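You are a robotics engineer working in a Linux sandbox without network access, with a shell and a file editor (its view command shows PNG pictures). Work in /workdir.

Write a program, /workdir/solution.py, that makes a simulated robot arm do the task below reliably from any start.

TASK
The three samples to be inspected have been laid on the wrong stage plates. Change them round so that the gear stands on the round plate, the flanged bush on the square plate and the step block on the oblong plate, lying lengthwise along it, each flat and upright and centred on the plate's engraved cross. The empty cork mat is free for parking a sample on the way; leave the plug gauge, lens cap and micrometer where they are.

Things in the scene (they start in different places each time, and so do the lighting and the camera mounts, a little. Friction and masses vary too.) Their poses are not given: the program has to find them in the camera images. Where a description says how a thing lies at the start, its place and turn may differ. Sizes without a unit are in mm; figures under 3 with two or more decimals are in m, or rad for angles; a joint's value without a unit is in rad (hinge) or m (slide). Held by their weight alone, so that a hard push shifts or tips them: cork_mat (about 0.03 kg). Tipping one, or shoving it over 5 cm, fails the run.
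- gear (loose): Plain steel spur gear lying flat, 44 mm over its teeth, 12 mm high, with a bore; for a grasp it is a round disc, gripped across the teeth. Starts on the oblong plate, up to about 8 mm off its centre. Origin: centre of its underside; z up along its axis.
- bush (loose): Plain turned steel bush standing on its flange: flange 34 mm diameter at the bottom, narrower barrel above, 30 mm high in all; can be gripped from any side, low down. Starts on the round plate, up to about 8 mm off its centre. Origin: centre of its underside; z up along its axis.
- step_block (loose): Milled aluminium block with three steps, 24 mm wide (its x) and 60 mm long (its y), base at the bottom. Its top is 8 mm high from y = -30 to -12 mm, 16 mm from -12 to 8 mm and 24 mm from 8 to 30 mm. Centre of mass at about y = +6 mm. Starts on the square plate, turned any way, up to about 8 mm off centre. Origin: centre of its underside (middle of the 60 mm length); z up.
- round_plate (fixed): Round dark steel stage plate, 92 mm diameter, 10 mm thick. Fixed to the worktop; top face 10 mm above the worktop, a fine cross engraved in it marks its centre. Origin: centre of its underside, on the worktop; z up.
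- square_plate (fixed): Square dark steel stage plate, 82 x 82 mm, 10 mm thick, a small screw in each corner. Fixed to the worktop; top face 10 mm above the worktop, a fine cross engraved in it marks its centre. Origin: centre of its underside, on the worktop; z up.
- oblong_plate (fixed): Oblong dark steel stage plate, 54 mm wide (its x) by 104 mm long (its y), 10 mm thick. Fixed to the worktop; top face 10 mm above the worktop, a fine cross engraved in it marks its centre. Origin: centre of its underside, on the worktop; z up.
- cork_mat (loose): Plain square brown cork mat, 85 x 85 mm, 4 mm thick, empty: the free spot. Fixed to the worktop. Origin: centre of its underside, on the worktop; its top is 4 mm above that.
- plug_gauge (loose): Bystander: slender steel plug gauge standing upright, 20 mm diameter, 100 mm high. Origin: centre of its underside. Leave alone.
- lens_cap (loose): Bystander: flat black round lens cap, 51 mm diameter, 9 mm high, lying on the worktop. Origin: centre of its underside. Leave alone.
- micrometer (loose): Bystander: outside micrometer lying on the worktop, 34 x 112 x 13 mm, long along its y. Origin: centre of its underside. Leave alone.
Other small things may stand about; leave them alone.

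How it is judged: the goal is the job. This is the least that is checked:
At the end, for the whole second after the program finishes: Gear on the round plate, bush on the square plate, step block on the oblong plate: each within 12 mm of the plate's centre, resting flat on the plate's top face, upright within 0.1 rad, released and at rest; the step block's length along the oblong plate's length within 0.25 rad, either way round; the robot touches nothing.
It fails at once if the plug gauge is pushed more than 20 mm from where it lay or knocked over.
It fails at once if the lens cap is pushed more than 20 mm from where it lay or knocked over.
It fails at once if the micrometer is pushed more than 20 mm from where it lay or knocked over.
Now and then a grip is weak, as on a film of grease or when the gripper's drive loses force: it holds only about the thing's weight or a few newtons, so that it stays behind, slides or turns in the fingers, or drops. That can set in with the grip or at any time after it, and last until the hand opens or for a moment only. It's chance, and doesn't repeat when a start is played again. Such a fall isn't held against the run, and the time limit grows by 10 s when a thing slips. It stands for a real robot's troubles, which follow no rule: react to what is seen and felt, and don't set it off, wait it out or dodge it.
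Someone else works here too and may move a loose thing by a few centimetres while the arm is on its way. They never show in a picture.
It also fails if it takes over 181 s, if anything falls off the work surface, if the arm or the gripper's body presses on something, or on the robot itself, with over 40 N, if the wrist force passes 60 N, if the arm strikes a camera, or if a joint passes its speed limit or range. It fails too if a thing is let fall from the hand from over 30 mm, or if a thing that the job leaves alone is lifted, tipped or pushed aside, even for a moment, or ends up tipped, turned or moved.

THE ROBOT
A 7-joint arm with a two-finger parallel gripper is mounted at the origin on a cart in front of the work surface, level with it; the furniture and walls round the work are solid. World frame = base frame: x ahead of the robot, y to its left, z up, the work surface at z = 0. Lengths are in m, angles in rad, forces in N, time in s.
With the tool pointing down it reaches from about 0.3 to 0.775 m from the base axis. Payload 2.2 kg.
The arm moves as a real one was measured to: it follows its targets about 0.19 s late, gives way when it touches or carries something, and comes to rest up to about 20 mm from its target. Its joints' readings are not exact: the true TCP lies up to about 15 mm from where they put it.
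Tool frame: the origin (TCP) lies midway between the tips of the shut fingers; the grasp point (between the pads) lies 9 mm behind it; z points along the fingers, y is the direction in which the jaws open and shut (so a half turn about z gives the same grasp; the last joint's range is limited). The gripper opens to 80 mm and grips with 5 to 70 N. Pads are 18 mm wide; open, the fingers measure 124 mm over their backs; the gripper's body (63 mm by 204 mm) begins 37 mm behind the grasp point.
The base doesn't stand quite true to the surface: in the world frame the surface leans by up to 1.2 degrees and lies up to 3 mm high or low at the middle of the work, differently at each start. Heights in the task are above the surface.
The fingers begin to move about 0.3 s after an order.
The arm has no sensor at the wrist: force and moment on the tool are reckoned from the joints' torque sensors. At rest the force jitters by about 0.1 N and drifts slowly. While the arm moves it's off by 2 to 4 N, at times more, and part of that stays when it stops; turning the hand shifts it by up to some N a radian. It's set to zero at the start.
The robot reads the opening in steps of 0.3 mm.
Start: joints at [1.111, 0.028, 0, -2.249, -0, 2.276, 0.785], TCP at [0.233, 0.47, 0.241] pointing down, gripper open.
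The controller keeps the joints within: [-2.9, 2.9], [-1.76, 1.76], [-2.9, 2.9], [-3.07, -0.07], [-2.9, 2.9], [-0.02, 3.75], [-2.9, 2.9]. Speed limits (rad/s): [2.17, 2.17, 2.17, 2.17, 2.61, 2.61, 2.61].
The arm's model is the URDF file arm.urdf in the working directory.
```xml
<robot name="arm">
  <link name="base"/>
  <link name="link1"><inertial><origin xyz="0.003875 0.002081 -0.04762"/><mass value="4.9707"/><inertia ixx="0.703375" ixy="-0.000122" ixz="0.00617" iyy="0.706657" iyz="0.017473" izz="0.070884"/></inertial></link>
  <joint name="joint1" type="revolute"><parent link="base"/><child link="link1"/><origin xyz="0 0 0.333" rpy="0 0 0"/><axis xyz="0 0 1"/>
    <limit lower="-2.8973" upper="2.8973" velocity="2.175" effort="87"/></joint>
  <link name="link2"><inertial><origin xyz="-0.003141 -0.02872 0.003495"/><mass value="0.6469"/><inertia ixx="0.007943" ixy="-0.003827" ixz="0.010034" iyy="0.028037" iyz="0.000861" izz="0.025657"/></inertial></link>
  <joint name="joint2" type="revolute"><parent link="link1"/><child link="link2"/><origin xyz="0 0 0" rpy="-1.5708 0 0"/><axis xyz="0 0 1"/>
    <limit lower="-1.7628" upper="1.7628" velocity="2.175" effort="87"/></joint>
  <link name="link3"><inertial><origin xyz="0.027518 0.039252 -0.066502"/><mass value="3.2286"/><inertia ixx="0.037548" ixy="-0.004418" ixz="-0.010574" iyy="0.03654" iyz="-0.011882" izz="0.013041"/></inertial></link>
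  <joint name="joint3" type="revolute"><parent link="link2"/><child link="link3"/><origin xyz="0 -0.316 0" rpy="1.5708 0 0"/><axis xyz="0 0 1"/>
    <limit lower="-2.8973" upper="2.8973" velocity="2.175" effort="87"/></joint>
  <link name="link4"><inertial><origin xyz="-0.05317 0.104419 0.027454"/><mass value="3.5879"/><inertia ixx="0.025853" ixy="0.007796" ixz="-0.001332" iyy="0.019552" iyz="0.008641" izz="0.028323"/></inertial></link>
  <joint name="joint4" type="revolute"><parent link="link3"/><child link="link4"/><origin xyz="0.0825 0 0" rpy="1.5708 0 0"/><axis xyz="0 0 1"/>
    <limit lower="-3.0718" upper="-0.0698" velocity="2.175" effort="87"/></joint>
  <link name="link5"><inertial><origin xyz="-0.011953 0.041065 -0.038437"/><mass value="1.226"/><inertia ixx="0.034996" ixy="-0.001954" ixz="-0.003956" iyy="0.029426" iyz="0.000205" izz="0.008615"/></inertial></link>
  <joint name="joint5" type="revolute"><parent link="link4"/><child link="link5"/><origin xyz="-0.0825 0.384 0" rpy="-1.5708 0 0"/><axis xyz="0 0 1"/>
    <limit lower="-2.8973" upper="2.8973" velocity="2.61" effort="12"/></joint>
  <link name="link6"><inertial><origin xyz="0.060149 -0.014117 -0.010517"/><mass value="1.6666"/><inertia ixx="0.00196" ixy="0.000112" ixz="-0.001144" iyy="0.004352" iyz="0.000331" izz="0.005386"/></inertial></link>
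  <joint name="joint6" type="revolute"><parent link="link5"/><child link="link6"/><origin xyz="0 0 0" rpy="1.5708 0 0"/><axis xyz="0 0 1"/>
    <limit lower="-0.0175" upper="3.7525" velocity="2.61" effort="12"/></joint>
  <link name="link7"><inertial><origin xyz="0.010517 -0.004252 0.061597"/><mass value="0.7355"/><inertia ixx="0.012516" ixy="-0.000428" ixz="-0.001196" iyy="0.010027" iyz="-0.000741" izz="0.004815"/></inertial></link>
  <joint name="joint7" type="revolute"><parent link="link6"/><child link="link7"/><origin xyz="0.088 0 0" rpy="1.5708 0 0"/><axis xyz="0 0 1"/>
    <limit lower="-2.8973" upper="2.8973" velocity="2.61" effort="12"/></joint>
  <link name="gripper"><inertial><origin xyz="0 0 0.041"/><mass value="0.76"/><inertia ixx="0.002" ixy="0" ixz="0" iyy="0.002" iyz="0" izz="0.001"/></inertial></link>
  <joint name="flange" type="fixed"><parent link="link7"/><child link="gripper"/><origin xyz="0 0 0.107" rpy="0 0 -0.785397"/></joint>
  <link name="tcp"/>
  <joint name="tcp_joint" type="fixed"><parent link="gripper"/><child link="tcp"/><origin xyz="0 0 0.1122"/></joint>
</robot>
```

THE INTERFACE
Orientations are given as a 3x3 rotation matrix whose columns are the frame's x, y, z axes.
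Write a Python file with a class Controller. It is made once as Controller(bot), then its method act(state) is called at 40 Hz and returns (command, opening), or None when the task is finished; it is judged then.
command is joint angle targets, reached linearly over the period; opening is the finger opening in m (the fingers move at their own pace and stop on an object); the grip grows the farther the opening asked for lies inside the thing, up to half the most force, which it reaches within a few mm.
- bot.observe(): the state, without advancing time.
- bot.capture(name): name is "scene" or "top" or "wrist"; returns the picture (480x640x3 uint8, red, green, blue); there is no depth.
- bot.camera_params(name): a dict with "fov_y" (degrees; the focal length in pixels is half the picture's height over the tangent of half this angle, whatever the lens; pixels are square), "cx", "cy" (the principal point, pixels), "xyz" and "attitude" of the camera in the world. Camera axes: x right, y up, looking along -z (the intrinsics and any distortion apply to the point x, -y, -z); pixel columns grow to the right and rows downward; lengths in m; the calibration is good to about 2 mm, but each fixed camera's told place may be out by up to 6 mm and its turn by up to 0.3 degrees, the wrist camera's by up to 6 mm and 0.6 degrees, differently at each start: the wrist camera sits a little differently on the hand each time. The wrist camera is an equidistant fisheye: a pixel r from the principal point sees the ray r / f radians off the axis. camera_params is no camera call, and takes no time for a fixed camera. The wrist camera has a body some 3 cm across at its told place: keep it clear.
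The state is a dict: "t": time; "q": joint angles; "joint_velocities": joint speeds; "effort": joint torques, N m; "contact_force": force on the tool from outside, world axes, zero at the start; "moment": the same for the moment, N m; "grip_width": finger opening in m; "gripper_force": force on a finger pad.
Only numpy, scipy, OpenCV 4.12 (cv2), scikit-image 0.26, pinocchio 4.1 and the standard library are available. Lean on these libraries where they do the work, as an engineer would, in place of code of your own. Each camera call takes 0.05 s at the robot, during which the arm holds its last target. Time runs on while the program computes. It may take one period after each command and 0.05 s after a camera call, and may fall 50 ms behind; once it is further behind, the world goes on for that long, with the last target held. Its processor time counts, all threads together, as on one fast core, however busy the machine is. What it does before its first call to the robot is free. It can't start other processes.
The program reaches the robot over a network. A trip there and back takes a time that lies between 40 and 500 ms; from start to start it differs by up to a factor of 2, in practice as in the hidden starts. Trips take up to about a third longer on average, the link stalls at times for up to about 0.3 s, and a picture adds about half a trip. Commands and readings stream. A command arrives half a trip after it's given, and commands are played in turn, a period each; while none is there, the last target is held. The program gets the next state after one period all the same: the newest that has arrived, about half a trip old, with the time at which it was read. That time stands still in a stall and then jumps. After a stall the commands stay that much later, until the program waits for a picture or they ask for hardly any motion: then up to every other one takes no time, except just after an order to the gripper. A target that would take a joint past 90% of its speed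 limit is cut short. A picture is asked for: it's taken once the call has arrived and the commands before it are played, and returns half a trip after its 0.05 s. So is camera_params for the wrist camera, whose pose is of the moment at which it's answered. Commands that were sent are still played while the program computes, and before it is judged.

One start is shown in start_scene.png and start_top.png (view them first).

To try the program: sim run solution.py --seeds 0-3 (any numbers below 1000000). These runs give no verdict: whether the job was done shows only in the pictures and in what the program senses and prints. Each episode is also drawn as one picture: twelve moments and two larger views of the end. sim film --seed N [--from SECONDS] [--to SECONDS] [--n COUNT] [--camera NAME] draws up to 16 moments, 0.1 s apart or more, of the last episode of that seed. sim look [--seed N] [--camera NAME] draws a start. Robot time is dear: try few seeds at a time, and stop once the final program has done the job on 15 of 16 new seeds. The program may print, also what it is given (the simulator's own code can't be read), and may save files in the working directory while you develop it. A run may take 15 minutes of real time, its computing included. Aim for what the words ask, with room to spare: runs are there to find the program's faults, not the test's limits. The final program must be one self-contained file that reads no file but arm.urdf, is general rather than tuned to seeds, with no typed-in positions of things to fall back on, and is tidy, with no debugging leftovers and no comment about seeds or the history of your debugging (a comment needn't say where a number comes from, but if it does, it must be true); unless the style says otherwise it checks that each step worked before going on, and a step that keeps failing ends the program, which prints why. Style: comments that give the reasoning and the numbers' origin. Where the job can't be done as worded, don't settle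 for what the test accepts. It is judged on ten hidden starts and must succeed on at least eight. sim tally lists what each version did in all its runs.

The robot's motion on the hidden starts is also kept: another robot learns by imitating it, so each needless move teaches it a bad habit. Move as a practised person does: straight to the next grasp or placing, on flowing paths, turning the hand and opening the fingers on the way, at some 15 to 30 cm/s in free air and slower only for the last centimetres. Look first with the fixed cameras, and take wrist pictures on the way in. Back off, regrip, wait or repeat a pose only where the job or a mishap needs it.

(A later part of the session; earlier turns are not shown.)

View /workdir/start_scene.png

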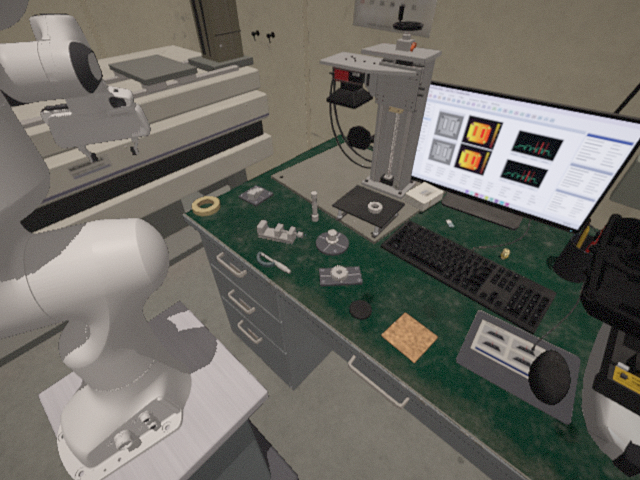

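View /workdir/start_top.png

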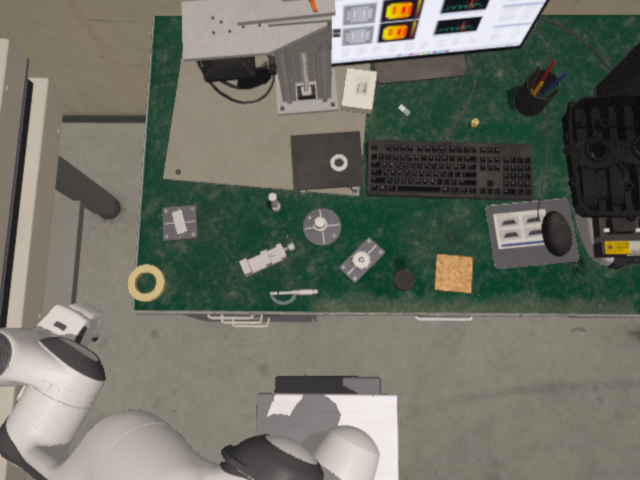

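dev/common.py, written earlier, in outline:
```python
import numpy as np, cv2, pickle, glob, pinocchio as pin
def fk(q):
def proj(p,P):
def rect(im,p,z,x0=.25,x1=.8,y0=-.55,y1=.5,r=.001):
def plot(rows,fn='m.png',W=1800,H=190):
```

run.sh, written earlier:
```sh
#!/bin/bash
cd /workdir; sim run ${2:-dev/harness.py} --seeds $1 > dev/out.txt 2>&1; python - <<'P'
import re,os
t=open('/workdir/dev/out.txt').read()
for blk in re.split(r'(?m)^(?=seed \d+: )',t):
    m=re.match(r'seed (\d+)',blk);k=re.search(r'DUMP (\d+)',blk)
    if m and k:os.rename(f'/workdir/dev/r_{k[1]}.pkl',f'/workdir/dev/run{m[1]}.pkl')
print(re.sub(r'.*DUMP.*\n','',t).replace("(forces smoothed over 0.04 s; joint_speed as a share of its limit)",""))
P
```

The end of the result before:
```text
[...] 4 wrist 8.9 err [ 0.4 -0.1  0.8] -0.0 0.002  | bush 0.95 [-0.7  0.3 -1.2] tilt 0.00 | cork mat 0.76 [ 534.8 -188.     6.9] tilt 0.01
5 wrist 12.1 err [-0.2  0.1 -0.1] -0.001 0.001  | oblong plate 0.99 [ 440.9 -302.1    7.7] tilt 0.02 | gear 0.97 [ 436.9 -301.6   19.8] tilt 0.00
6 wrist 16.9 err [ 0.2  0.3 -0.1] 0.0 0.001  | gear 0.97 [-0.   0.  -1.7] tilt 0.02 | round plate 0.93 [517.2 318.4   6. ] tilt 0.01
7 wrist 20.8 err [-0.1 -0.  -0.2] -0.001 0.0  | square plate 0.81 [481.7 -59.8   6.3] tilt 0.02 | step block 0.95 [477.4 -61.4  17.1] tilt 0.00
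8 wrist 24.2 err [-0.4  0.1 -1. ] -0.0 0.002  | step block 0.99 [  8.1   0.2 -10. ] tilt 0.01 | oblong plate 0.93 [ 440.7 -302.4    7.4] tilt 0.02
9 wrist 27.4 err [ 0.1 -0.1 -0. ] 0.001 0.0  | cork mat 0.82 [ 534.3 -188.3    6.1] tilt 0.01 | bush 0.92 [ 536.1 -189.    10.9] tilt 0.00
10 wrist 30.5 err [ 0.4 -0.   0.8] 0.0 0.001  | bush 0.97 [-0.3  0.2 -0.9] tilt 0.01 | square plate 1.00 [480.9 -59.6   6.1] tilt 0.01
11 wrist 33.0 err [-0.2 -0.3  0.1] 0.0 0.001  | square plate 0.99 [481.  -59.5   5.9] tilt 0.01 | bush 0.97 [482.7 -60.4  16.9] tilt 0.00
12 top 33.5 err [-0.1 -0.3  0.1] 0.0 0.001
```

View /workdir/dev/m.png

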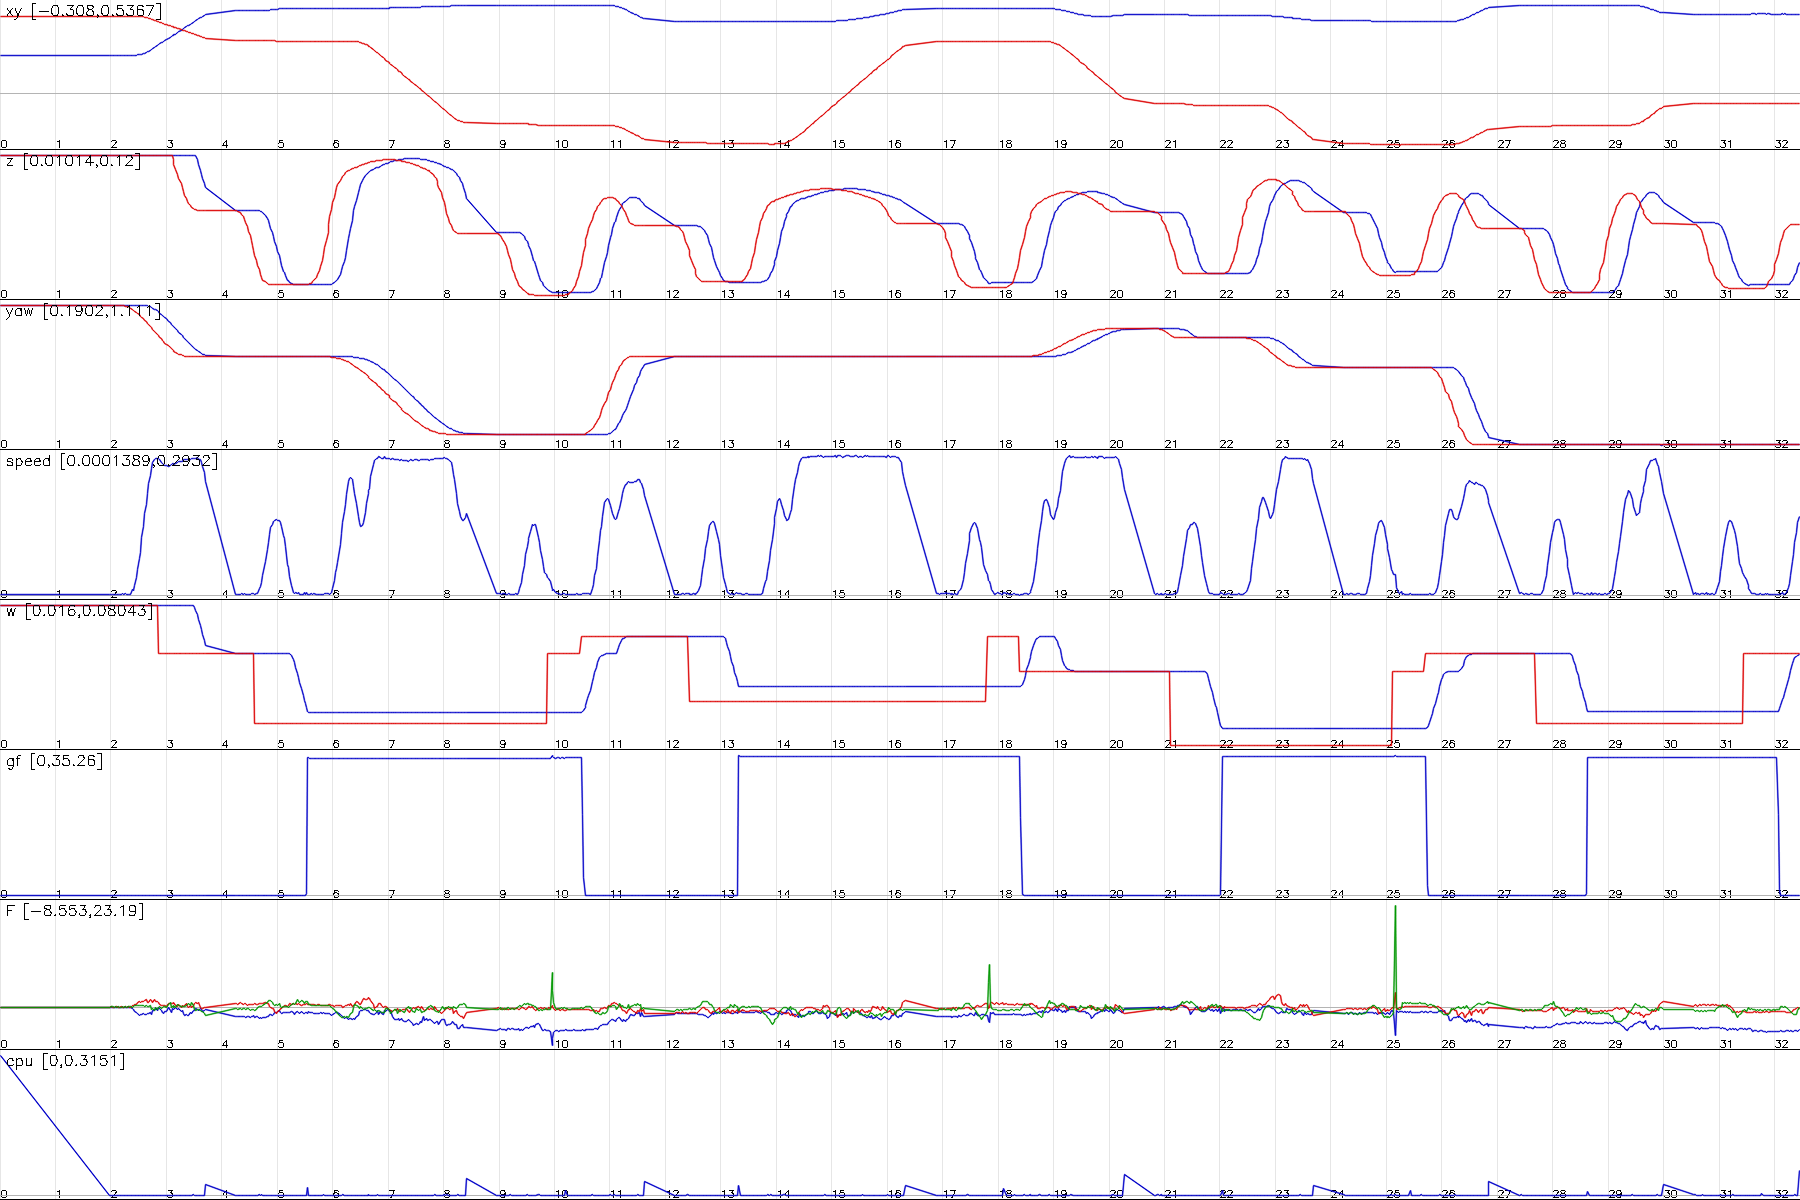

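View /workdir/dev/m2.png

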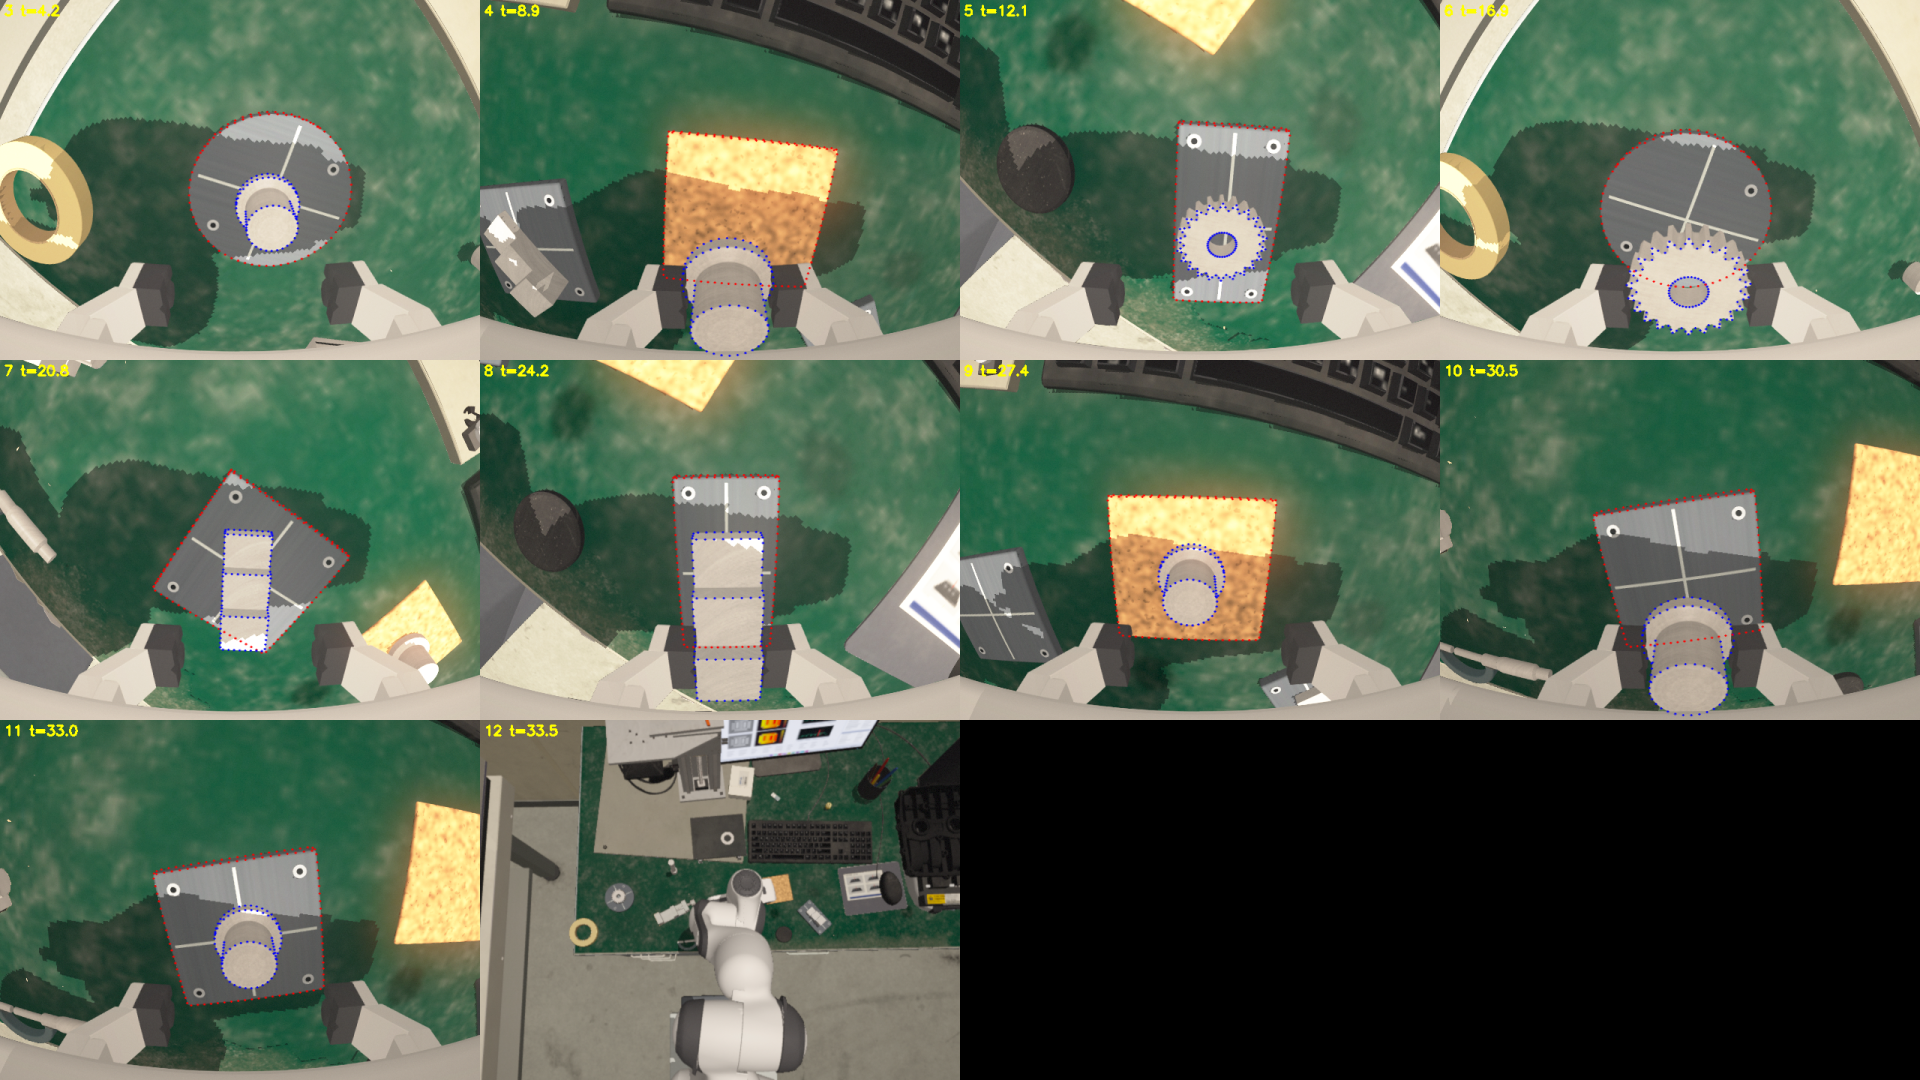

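```bash
cd /workdir; cat > dev/ends.py <<'E'
from common import *
import sys
for sd in sys.argv[1:]:
  d=pickle.load(open(f'run{sd}.pkl','rb'));L=d['log']
  for a,b in zip(L[:-1],L[1:]):
    if (a['gripper_force']>1)!=(b['gripper_force']>1):
        l=b if b['gripper_force']>1 else a;T=fk(l['q']);i=[id(x) for x in L].index(id(l))
        ref=min((x['ref'] for x in L[max(i-40,0):i+1]),key=lambda r:r[2])
        print(sd,round(l['t'],2),'grip' if l is b else 'free','w',round(L[i+(3 if l is b and i+3<len(L) else 0)]['grip_width']*1000,1),'err',((T[:3,3]-ref[:3])*1000).round(1),'at',(T[:3,3]*1000).round(1))
E
(cd dev; python ends.py 1); dev/run.sh 2-5
```

```text
1 5.55 grip w 31.1 err [0.1 0.1 0.2] at [513.5 318.8  18.5]
1 10.53 free w 32.0 err [ 1.  -0.3  2.3] at [ 536.6 -188.4   12.4]
1 13.32 grip w 42.8 err [-0.2  0.2 -0.2] at [ 436.3 -301.8   20.3]
1 18.41 free w 43.1 err [0.9 1.  3.4] at [518.1 319.3  19.6]
1 22.04 grip w 23.6 err [-0.1 -0.1 -0.1] at [472.3 -67.8  26.7]
1 25.74 free w 24.2 err [ 0.7 -0.4  2.6] at [ 435.5 -307.9   28.3]
1 28.63 grip w 31.4 err [ 0.1 -0.   0.1] at [ 536.2 -188.9   12.1]
1 32.09 free w 32.6 err [ 1.4 -0.2  2.8] at [482.4 -60.1  18.1]
seed 2: ran (37.48 s, 0.45 s of it while the program computed)
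  peaks : {'wrist_N': 6.44, 'joint_speed': 0.51}
  printed:
     10.9 s  bush set down on the cork mat
     19.0 s  gear set down on the round plate
     27.0 s  step block set down on the oblong plate
     33.9 s  bush set down on the square plate
     35.3 s  wrist camera: bush 1.7 mm off centre
     35.9 s  top camera: step block 2.6 mm off centre
     35.9 s  top camera: gear 0.5 mm off centre
     35.9 s  all three samples are in place
seed 3: ran (45.28 s, 1.38 s of it while the program computed)
  peaks : {'wrist_N': 9.28, 'joint_speed': 0.5}
  printed:
      6.2 s  the step block slipped out of the fingers
     12.8 s  step block set down on the cork mat
     20.3 s  bush set down on the square plate
     28.0 s  gear set down on the round plate
     29.1 s  looking for the gear
     31.7 s  looking for the gear
     34.4 s  looking for the gear
     37.0 s  looking for the gear
     39.7 s  looking for the gear
     42.4 s  looking for the gear
     43.8 s  giving up: the gear isn't in place after 7 tries
seed 4: ran (43.17 s, 0.45 s of it while the program computed)
  peaks : {'wrist_N': 10.42, 'joint_speed': 0.45}
  printed:
     11.2 s  gear set down on the cork mat
     18.3 s  step block set down on the oblong plate
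     27.7 s  bush set down on the square plate
     34.8 s  gear set down on the round plate
     36.3 s  wrist camera: gear 0.5 mm off centre
     37.0 s  top camera: step block 29.6 mm off centre
     37.0 s  top camera: bush 1.9 mm off centre
     41.0 s  wrist camera: step block 1.7 mm off centre
     41.6 s  top camera: gear 1.1 mm off centre
     41.6 s  top camera: bush 2.0 mm off centre
     41.6 s  all three samples are in place
seed 5: ran (38.3 s, 0.37 s of it while the program computed)
  peaks : {'wrist_N': 8.78, 'joint_speed': 0.62}
  printed:
     10.5 s  bush set down on the cork mat
     18.0 s  gear set down on the round plate
     25.9 s  step block set down on the oblong plate
     32.5 s  bush set down on the square plate
     33.7 s  wrist camera: bush 1.7 mm off centre
     34.2 s  top camera: gear 2.5 mm off centre
     34.2 s  top camera: step block 39.5 mm off centre
     35.8 s  wrist camera: step block 1.3 mm off centre
     36.3 s  top camera: gear 2.5 mm off centre
     36.8 s  scene camera: bush 2.1 mm off centre
     36.8 s  all three samples are in place
seed 2 drawn, picture: /workdir/pics/film_42_2.png
seed 3 drawn, picture: /workdir/pics/film_42_3.png
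seed 4 drawn, picture: /workdir/pics/film_42_4.png
seed 5 drawn, picture: /workdir/pics/film_42_5.png
4 run
```

```bash
cd /workdir/dev; python show.py 3; python ends.py 2 3 4 5
```

View /workdir/dev/m2.png

View /workdir/dev/m.png

```text
3 wrist 4.2 err [0.3 0.2 0. ] -0.0 0.001  | square plate 0.94 [556.8 251.4   6.7] tilt 0.01 | step block 0.68 [558.1 250.4  17.2] tilt 0.00 | step block 0.73 [558.6 250.5  18.5] tilt 0.05
4 wrist 7.8 err [ 0.3  0.3 -0.1] 0.0 0.001  | square plate 0.65 [557.2 251.2   7.4] tilt 0.01 | step block 0.60 [557.8 250.   17. ] tilt 0.00 | step block 0.72 [558.5 250.3  18.4] tilt 0.05
5 wrist 11.6 err [-0.7  0.  -1. ] -0.0 0.001  | step block 0.71 [ -8.4  -0.3 -10.8] tilt 0.04 | cork mat 0.99 [ 459.3 -109.6    2.4] tilt 0.03
6 wrist 14.7 err [-0.  -0.  -0.1] 0.001 0.0  | round plate 0.79 [ 415.8 -240.5   -0.3] tilt 0.01 | bush 0.69 [ 415.2 -235.1   12. ] tilt 0.00 | bush 0.73 [ 415.3 -235.4   11.6] tilt 0.03
7 wrist 19.1 err [0.5 0.3 1. ] 0.0 0.001  | bush 0.67 [-0.8 -0.2 -1.8] tilt 0.02 | bush 0.68 [-0.8 -0.2 -1.9] tilt 0.02 | square plate 0.70 [557.8 251.8   7.5] tilt 0.02
8 wrist 23.7 err [ 0.2 -0.1  0. ] -0.0 0.0  | oblong plate 0.63 [ 529.3 -339.5    0.7] tilt 0.01 | gear 0.54 [ 535.3 -343.8   14. ] tilt 0.00 | gear 0.58 [ 536.7 -343.9   15.8] tilt 0.04
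9 wrist 26.7 err [-0.1  0.2  0.2] 0.0 0.0  | gear 0.54 [-0.6 -0.  -2.5] tilt 0.03 | gear 0.20 [-3. -0. -2.] tilt 0.13 | round plate 0.74 [ 415.3 -240.6   -0.3] tilt 0.02
10 wrist 29.1 err [0.1 0.4 0. ] 0.0 0.001  | round plate 0.80 [ 415.5 -240.6   -0.4] tilt 0.01 | gear 0.53 [ 415.2 -241.6   10.6] tilt 0.00 | gear 0.57 [ 416.6 -241.5   12.5] tilt 0.04
11 wrist 30.5 err [-0.7  0.6 -0.4] -0.0 0.0  | gear 0.72 [ 415.8 -242.6   12.1] tilt 0.00
12 wrist 31.7 err [ 0.2 -0.1 -0. ] 0.0 0.001  | round plate 0.80 [ 415.5 -240.6   -0.5] tilt 0.01 | gear 0.53 [ 415.1 -241.6   10.5] tilt 0.00 | gear 0.57 [ 416.5 -241.6   12.5] tilt 0.04
13 wrist 33.1 err [-0.3  0.3  0.1] -0.0 0.001  | gear 0.72 [ 415.7 -242.7   11.9] tilt 0.00 | gear 0.73 [ 416.4 -242.7   13.2] tilt 0.03
14 wrist 34.4 err [ 0.2 -0.  -0.1] 0.0 0.0  | round plate 0.80 [ 415.4 -240.6   -0.5] tilt 0.01 | gear 0.53 [ 415.  -241.6   10.3] tilt 0.00 | gear 0.55 [ 416.4 -241.7   12.4] tilt 0.04
15 wrist 35.8 err [-0.3  0.3  0.1] -0.0 0.001  | gear 0.70 [ 415.7 -242.7   12. ] tilt 0.00
16 wrist 37.0 err [ 0.3 -0.1  0.2] 0.0 0.001  | round plate 0.78 [ 415.5 -240.6   -0.4] tilt 0.01 | gear 0.52 [ 415.1 -241.6   10.5] tilt 0.00 | gear 0.56 [ 416.5 -241.7   12.4] tilt 0.04
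17 wrist 38.4 err [-0.1  0.2  0.2] -0.0 0.001  | gear 0.70 [ 415.8 -242.7   12.3] tilt 0.00
18 wrist 39.7 err [ 0.2 -0.  -0.1] 0.0 0.0  | round plate 0.78 [ 415.4 -240.6   -0.5] tilt 0.01 | gear 0.53 [ 415.1 -241.6   10.5] tilt 0.00 | gear 0.56 [ 416.4 -241.7   12.4] tilt 0.04
19 wrist 41.1 err [-0.4  0.3 -0. ] -0.0 0.0  | gear 0.73 [ 415.8 -242.7   12.2] tilt 0.00 | gear 0.73 [ 416.6 -242.8   13.6] tilt 0.04
20 wrist 42.4 err [ 0.3 -0.1  0.1] 0.0 0.001  | round plate 0.80 [ 415.5 -240.6   -0.4] tilt 0.01 | gear 0.53 [ 415.1 -241.6   10.5] tilt 0.00 | gear 0.56 [ 416.4 -241.7   12.3] tilt 0.04
21 wrist 43.8 err [-0.3  0.3 -0. ] -0.0 0.001  | gear 0.72 [ 415.6 -242.7   11.7] tilt 0.00 | gear 0.71 [ 416.3 -242.8   12.9] tilt 0.03
2 6.55 grip w 31.7 err [-0.1  0.1  0. ] at [542.9 228.6  20.6]
2 11.32 free w 32.3 err [ 1.1 -0.3  2.2] at [ 493.9 -193.7    8.1]
2 14.24 grip w 42.8 err [ 0.2 -0.   0.4] at [ 551.4 -329.8   15.1]
2 19.64 free w 43.1 err [0.8 0.7 2.9] at [535.1 223.4  21.1]
2 23.0 grip w 23.6 err [0.  0.1 0.1] at [483.4 -32.9  25.2]
2 27.42 free w 24.2 err [ 0.7 -0.3  2.8] at [ 546.6 -341.3   23.6]
2 30.42 grip w 32.0 err [ 0.1  0.1 -0.1] at [ 493.9 -194.3    9.1]
2 34.28 free w 32.6 err [1.4 0.3 2.7] at [487.7 -35.7  16.9]
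3 5.55 grip w 23.6 err [ 0.3 -0.3  0.1] at [564.6 254.9  26.9]
3 6.12 free w 23.6 err [ 0.4 -0.2 12.3] at [564.7 254.9  39.2]
3 9.04 grip w 23.6 err [0.1 0.1 0.2] at [564.3 255.3  28.9]
3 13.07 free w 23.6 err [ 0.6 -0.   1. ] at [ 466.4 -104.3   17.5]
3 16.01 grip w 31.4 err [0.1 0.  0. ] at [ 415.3 -235.4   13.1]
3 20.6 free w 32.3 err [1.1 0.5 2.9] at [559.6 252.3  20.6]
3 24.91 grip w 42.8 err [0.4 0.  0.2] at [ 537.1 -343.8   18. ]
3 28.24 free w 43.1 err [ 1.3 -0.5  3.6] at [ 416.8 -241.    14.4]
4 6.76 grip w 42.8 err [0.1 0.3 0.1] at [575.3 240.5  21.2]
4 11.55 free w 43.7 err [ 0.6 -0.   2.1] at [ 432.8 -110.3   16.2]
4 14.57 grip w 23.6 err [-0.1  0.2 -0. ] at [525.4  14.7  29. ]
4 18.64 free w 23.6 err [0.7 0.3 2.6] at [579.  229.8  28.8]
4 23.54 grip w 31.4 err [-0.5  0.3  0. ] at [ 545.7 -331.6   22.6]
4 28.08 free w 32.6 err [ 0.5 -0.1  2.6] at [527.5  23.5  20.6]
4 31.07 grip w 42.8 err [-0.8  0.2 -0.8] at [ 432.7 -110.9   15.5]
4 35.21 free w 43.1 err [-0.4  0.2  1.8] at [ 550.5 -337.2   21.9]
5 5.69 grip w 31.7 err [0. 0. 0.] at [530.7 271.2  21.6]
5 10.81 free w 32.3 err [ 0.4 -0.2  1.9] at [ 507.8 -290.3    6. ]
5 14.05 grip w 42.8 err [-0.2  0.1 -0.3] at [474.8 -40.6  16.1]
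5 18.31 free w 42.8 err [0.7 0.8 3.5] at [522.1 264.2  22.6]
5 22.62 grip w 23.6 err [ 0.   0.2 -0.1] at [ 417.2 -181.7   22. ]
5 26.2 free w 23.6 err [ 1.  -0.   2.8] at [468.5 -37.7  24.8]
5 29.38 grip w 32.0 err [-0.   0.1  0.1] at [ 507.4 -289.8    7.2]
5 32.83 free w 32.6 err [ 1.1 -0.8  2.8] at [ 427.5 -180.2   13.9]
```

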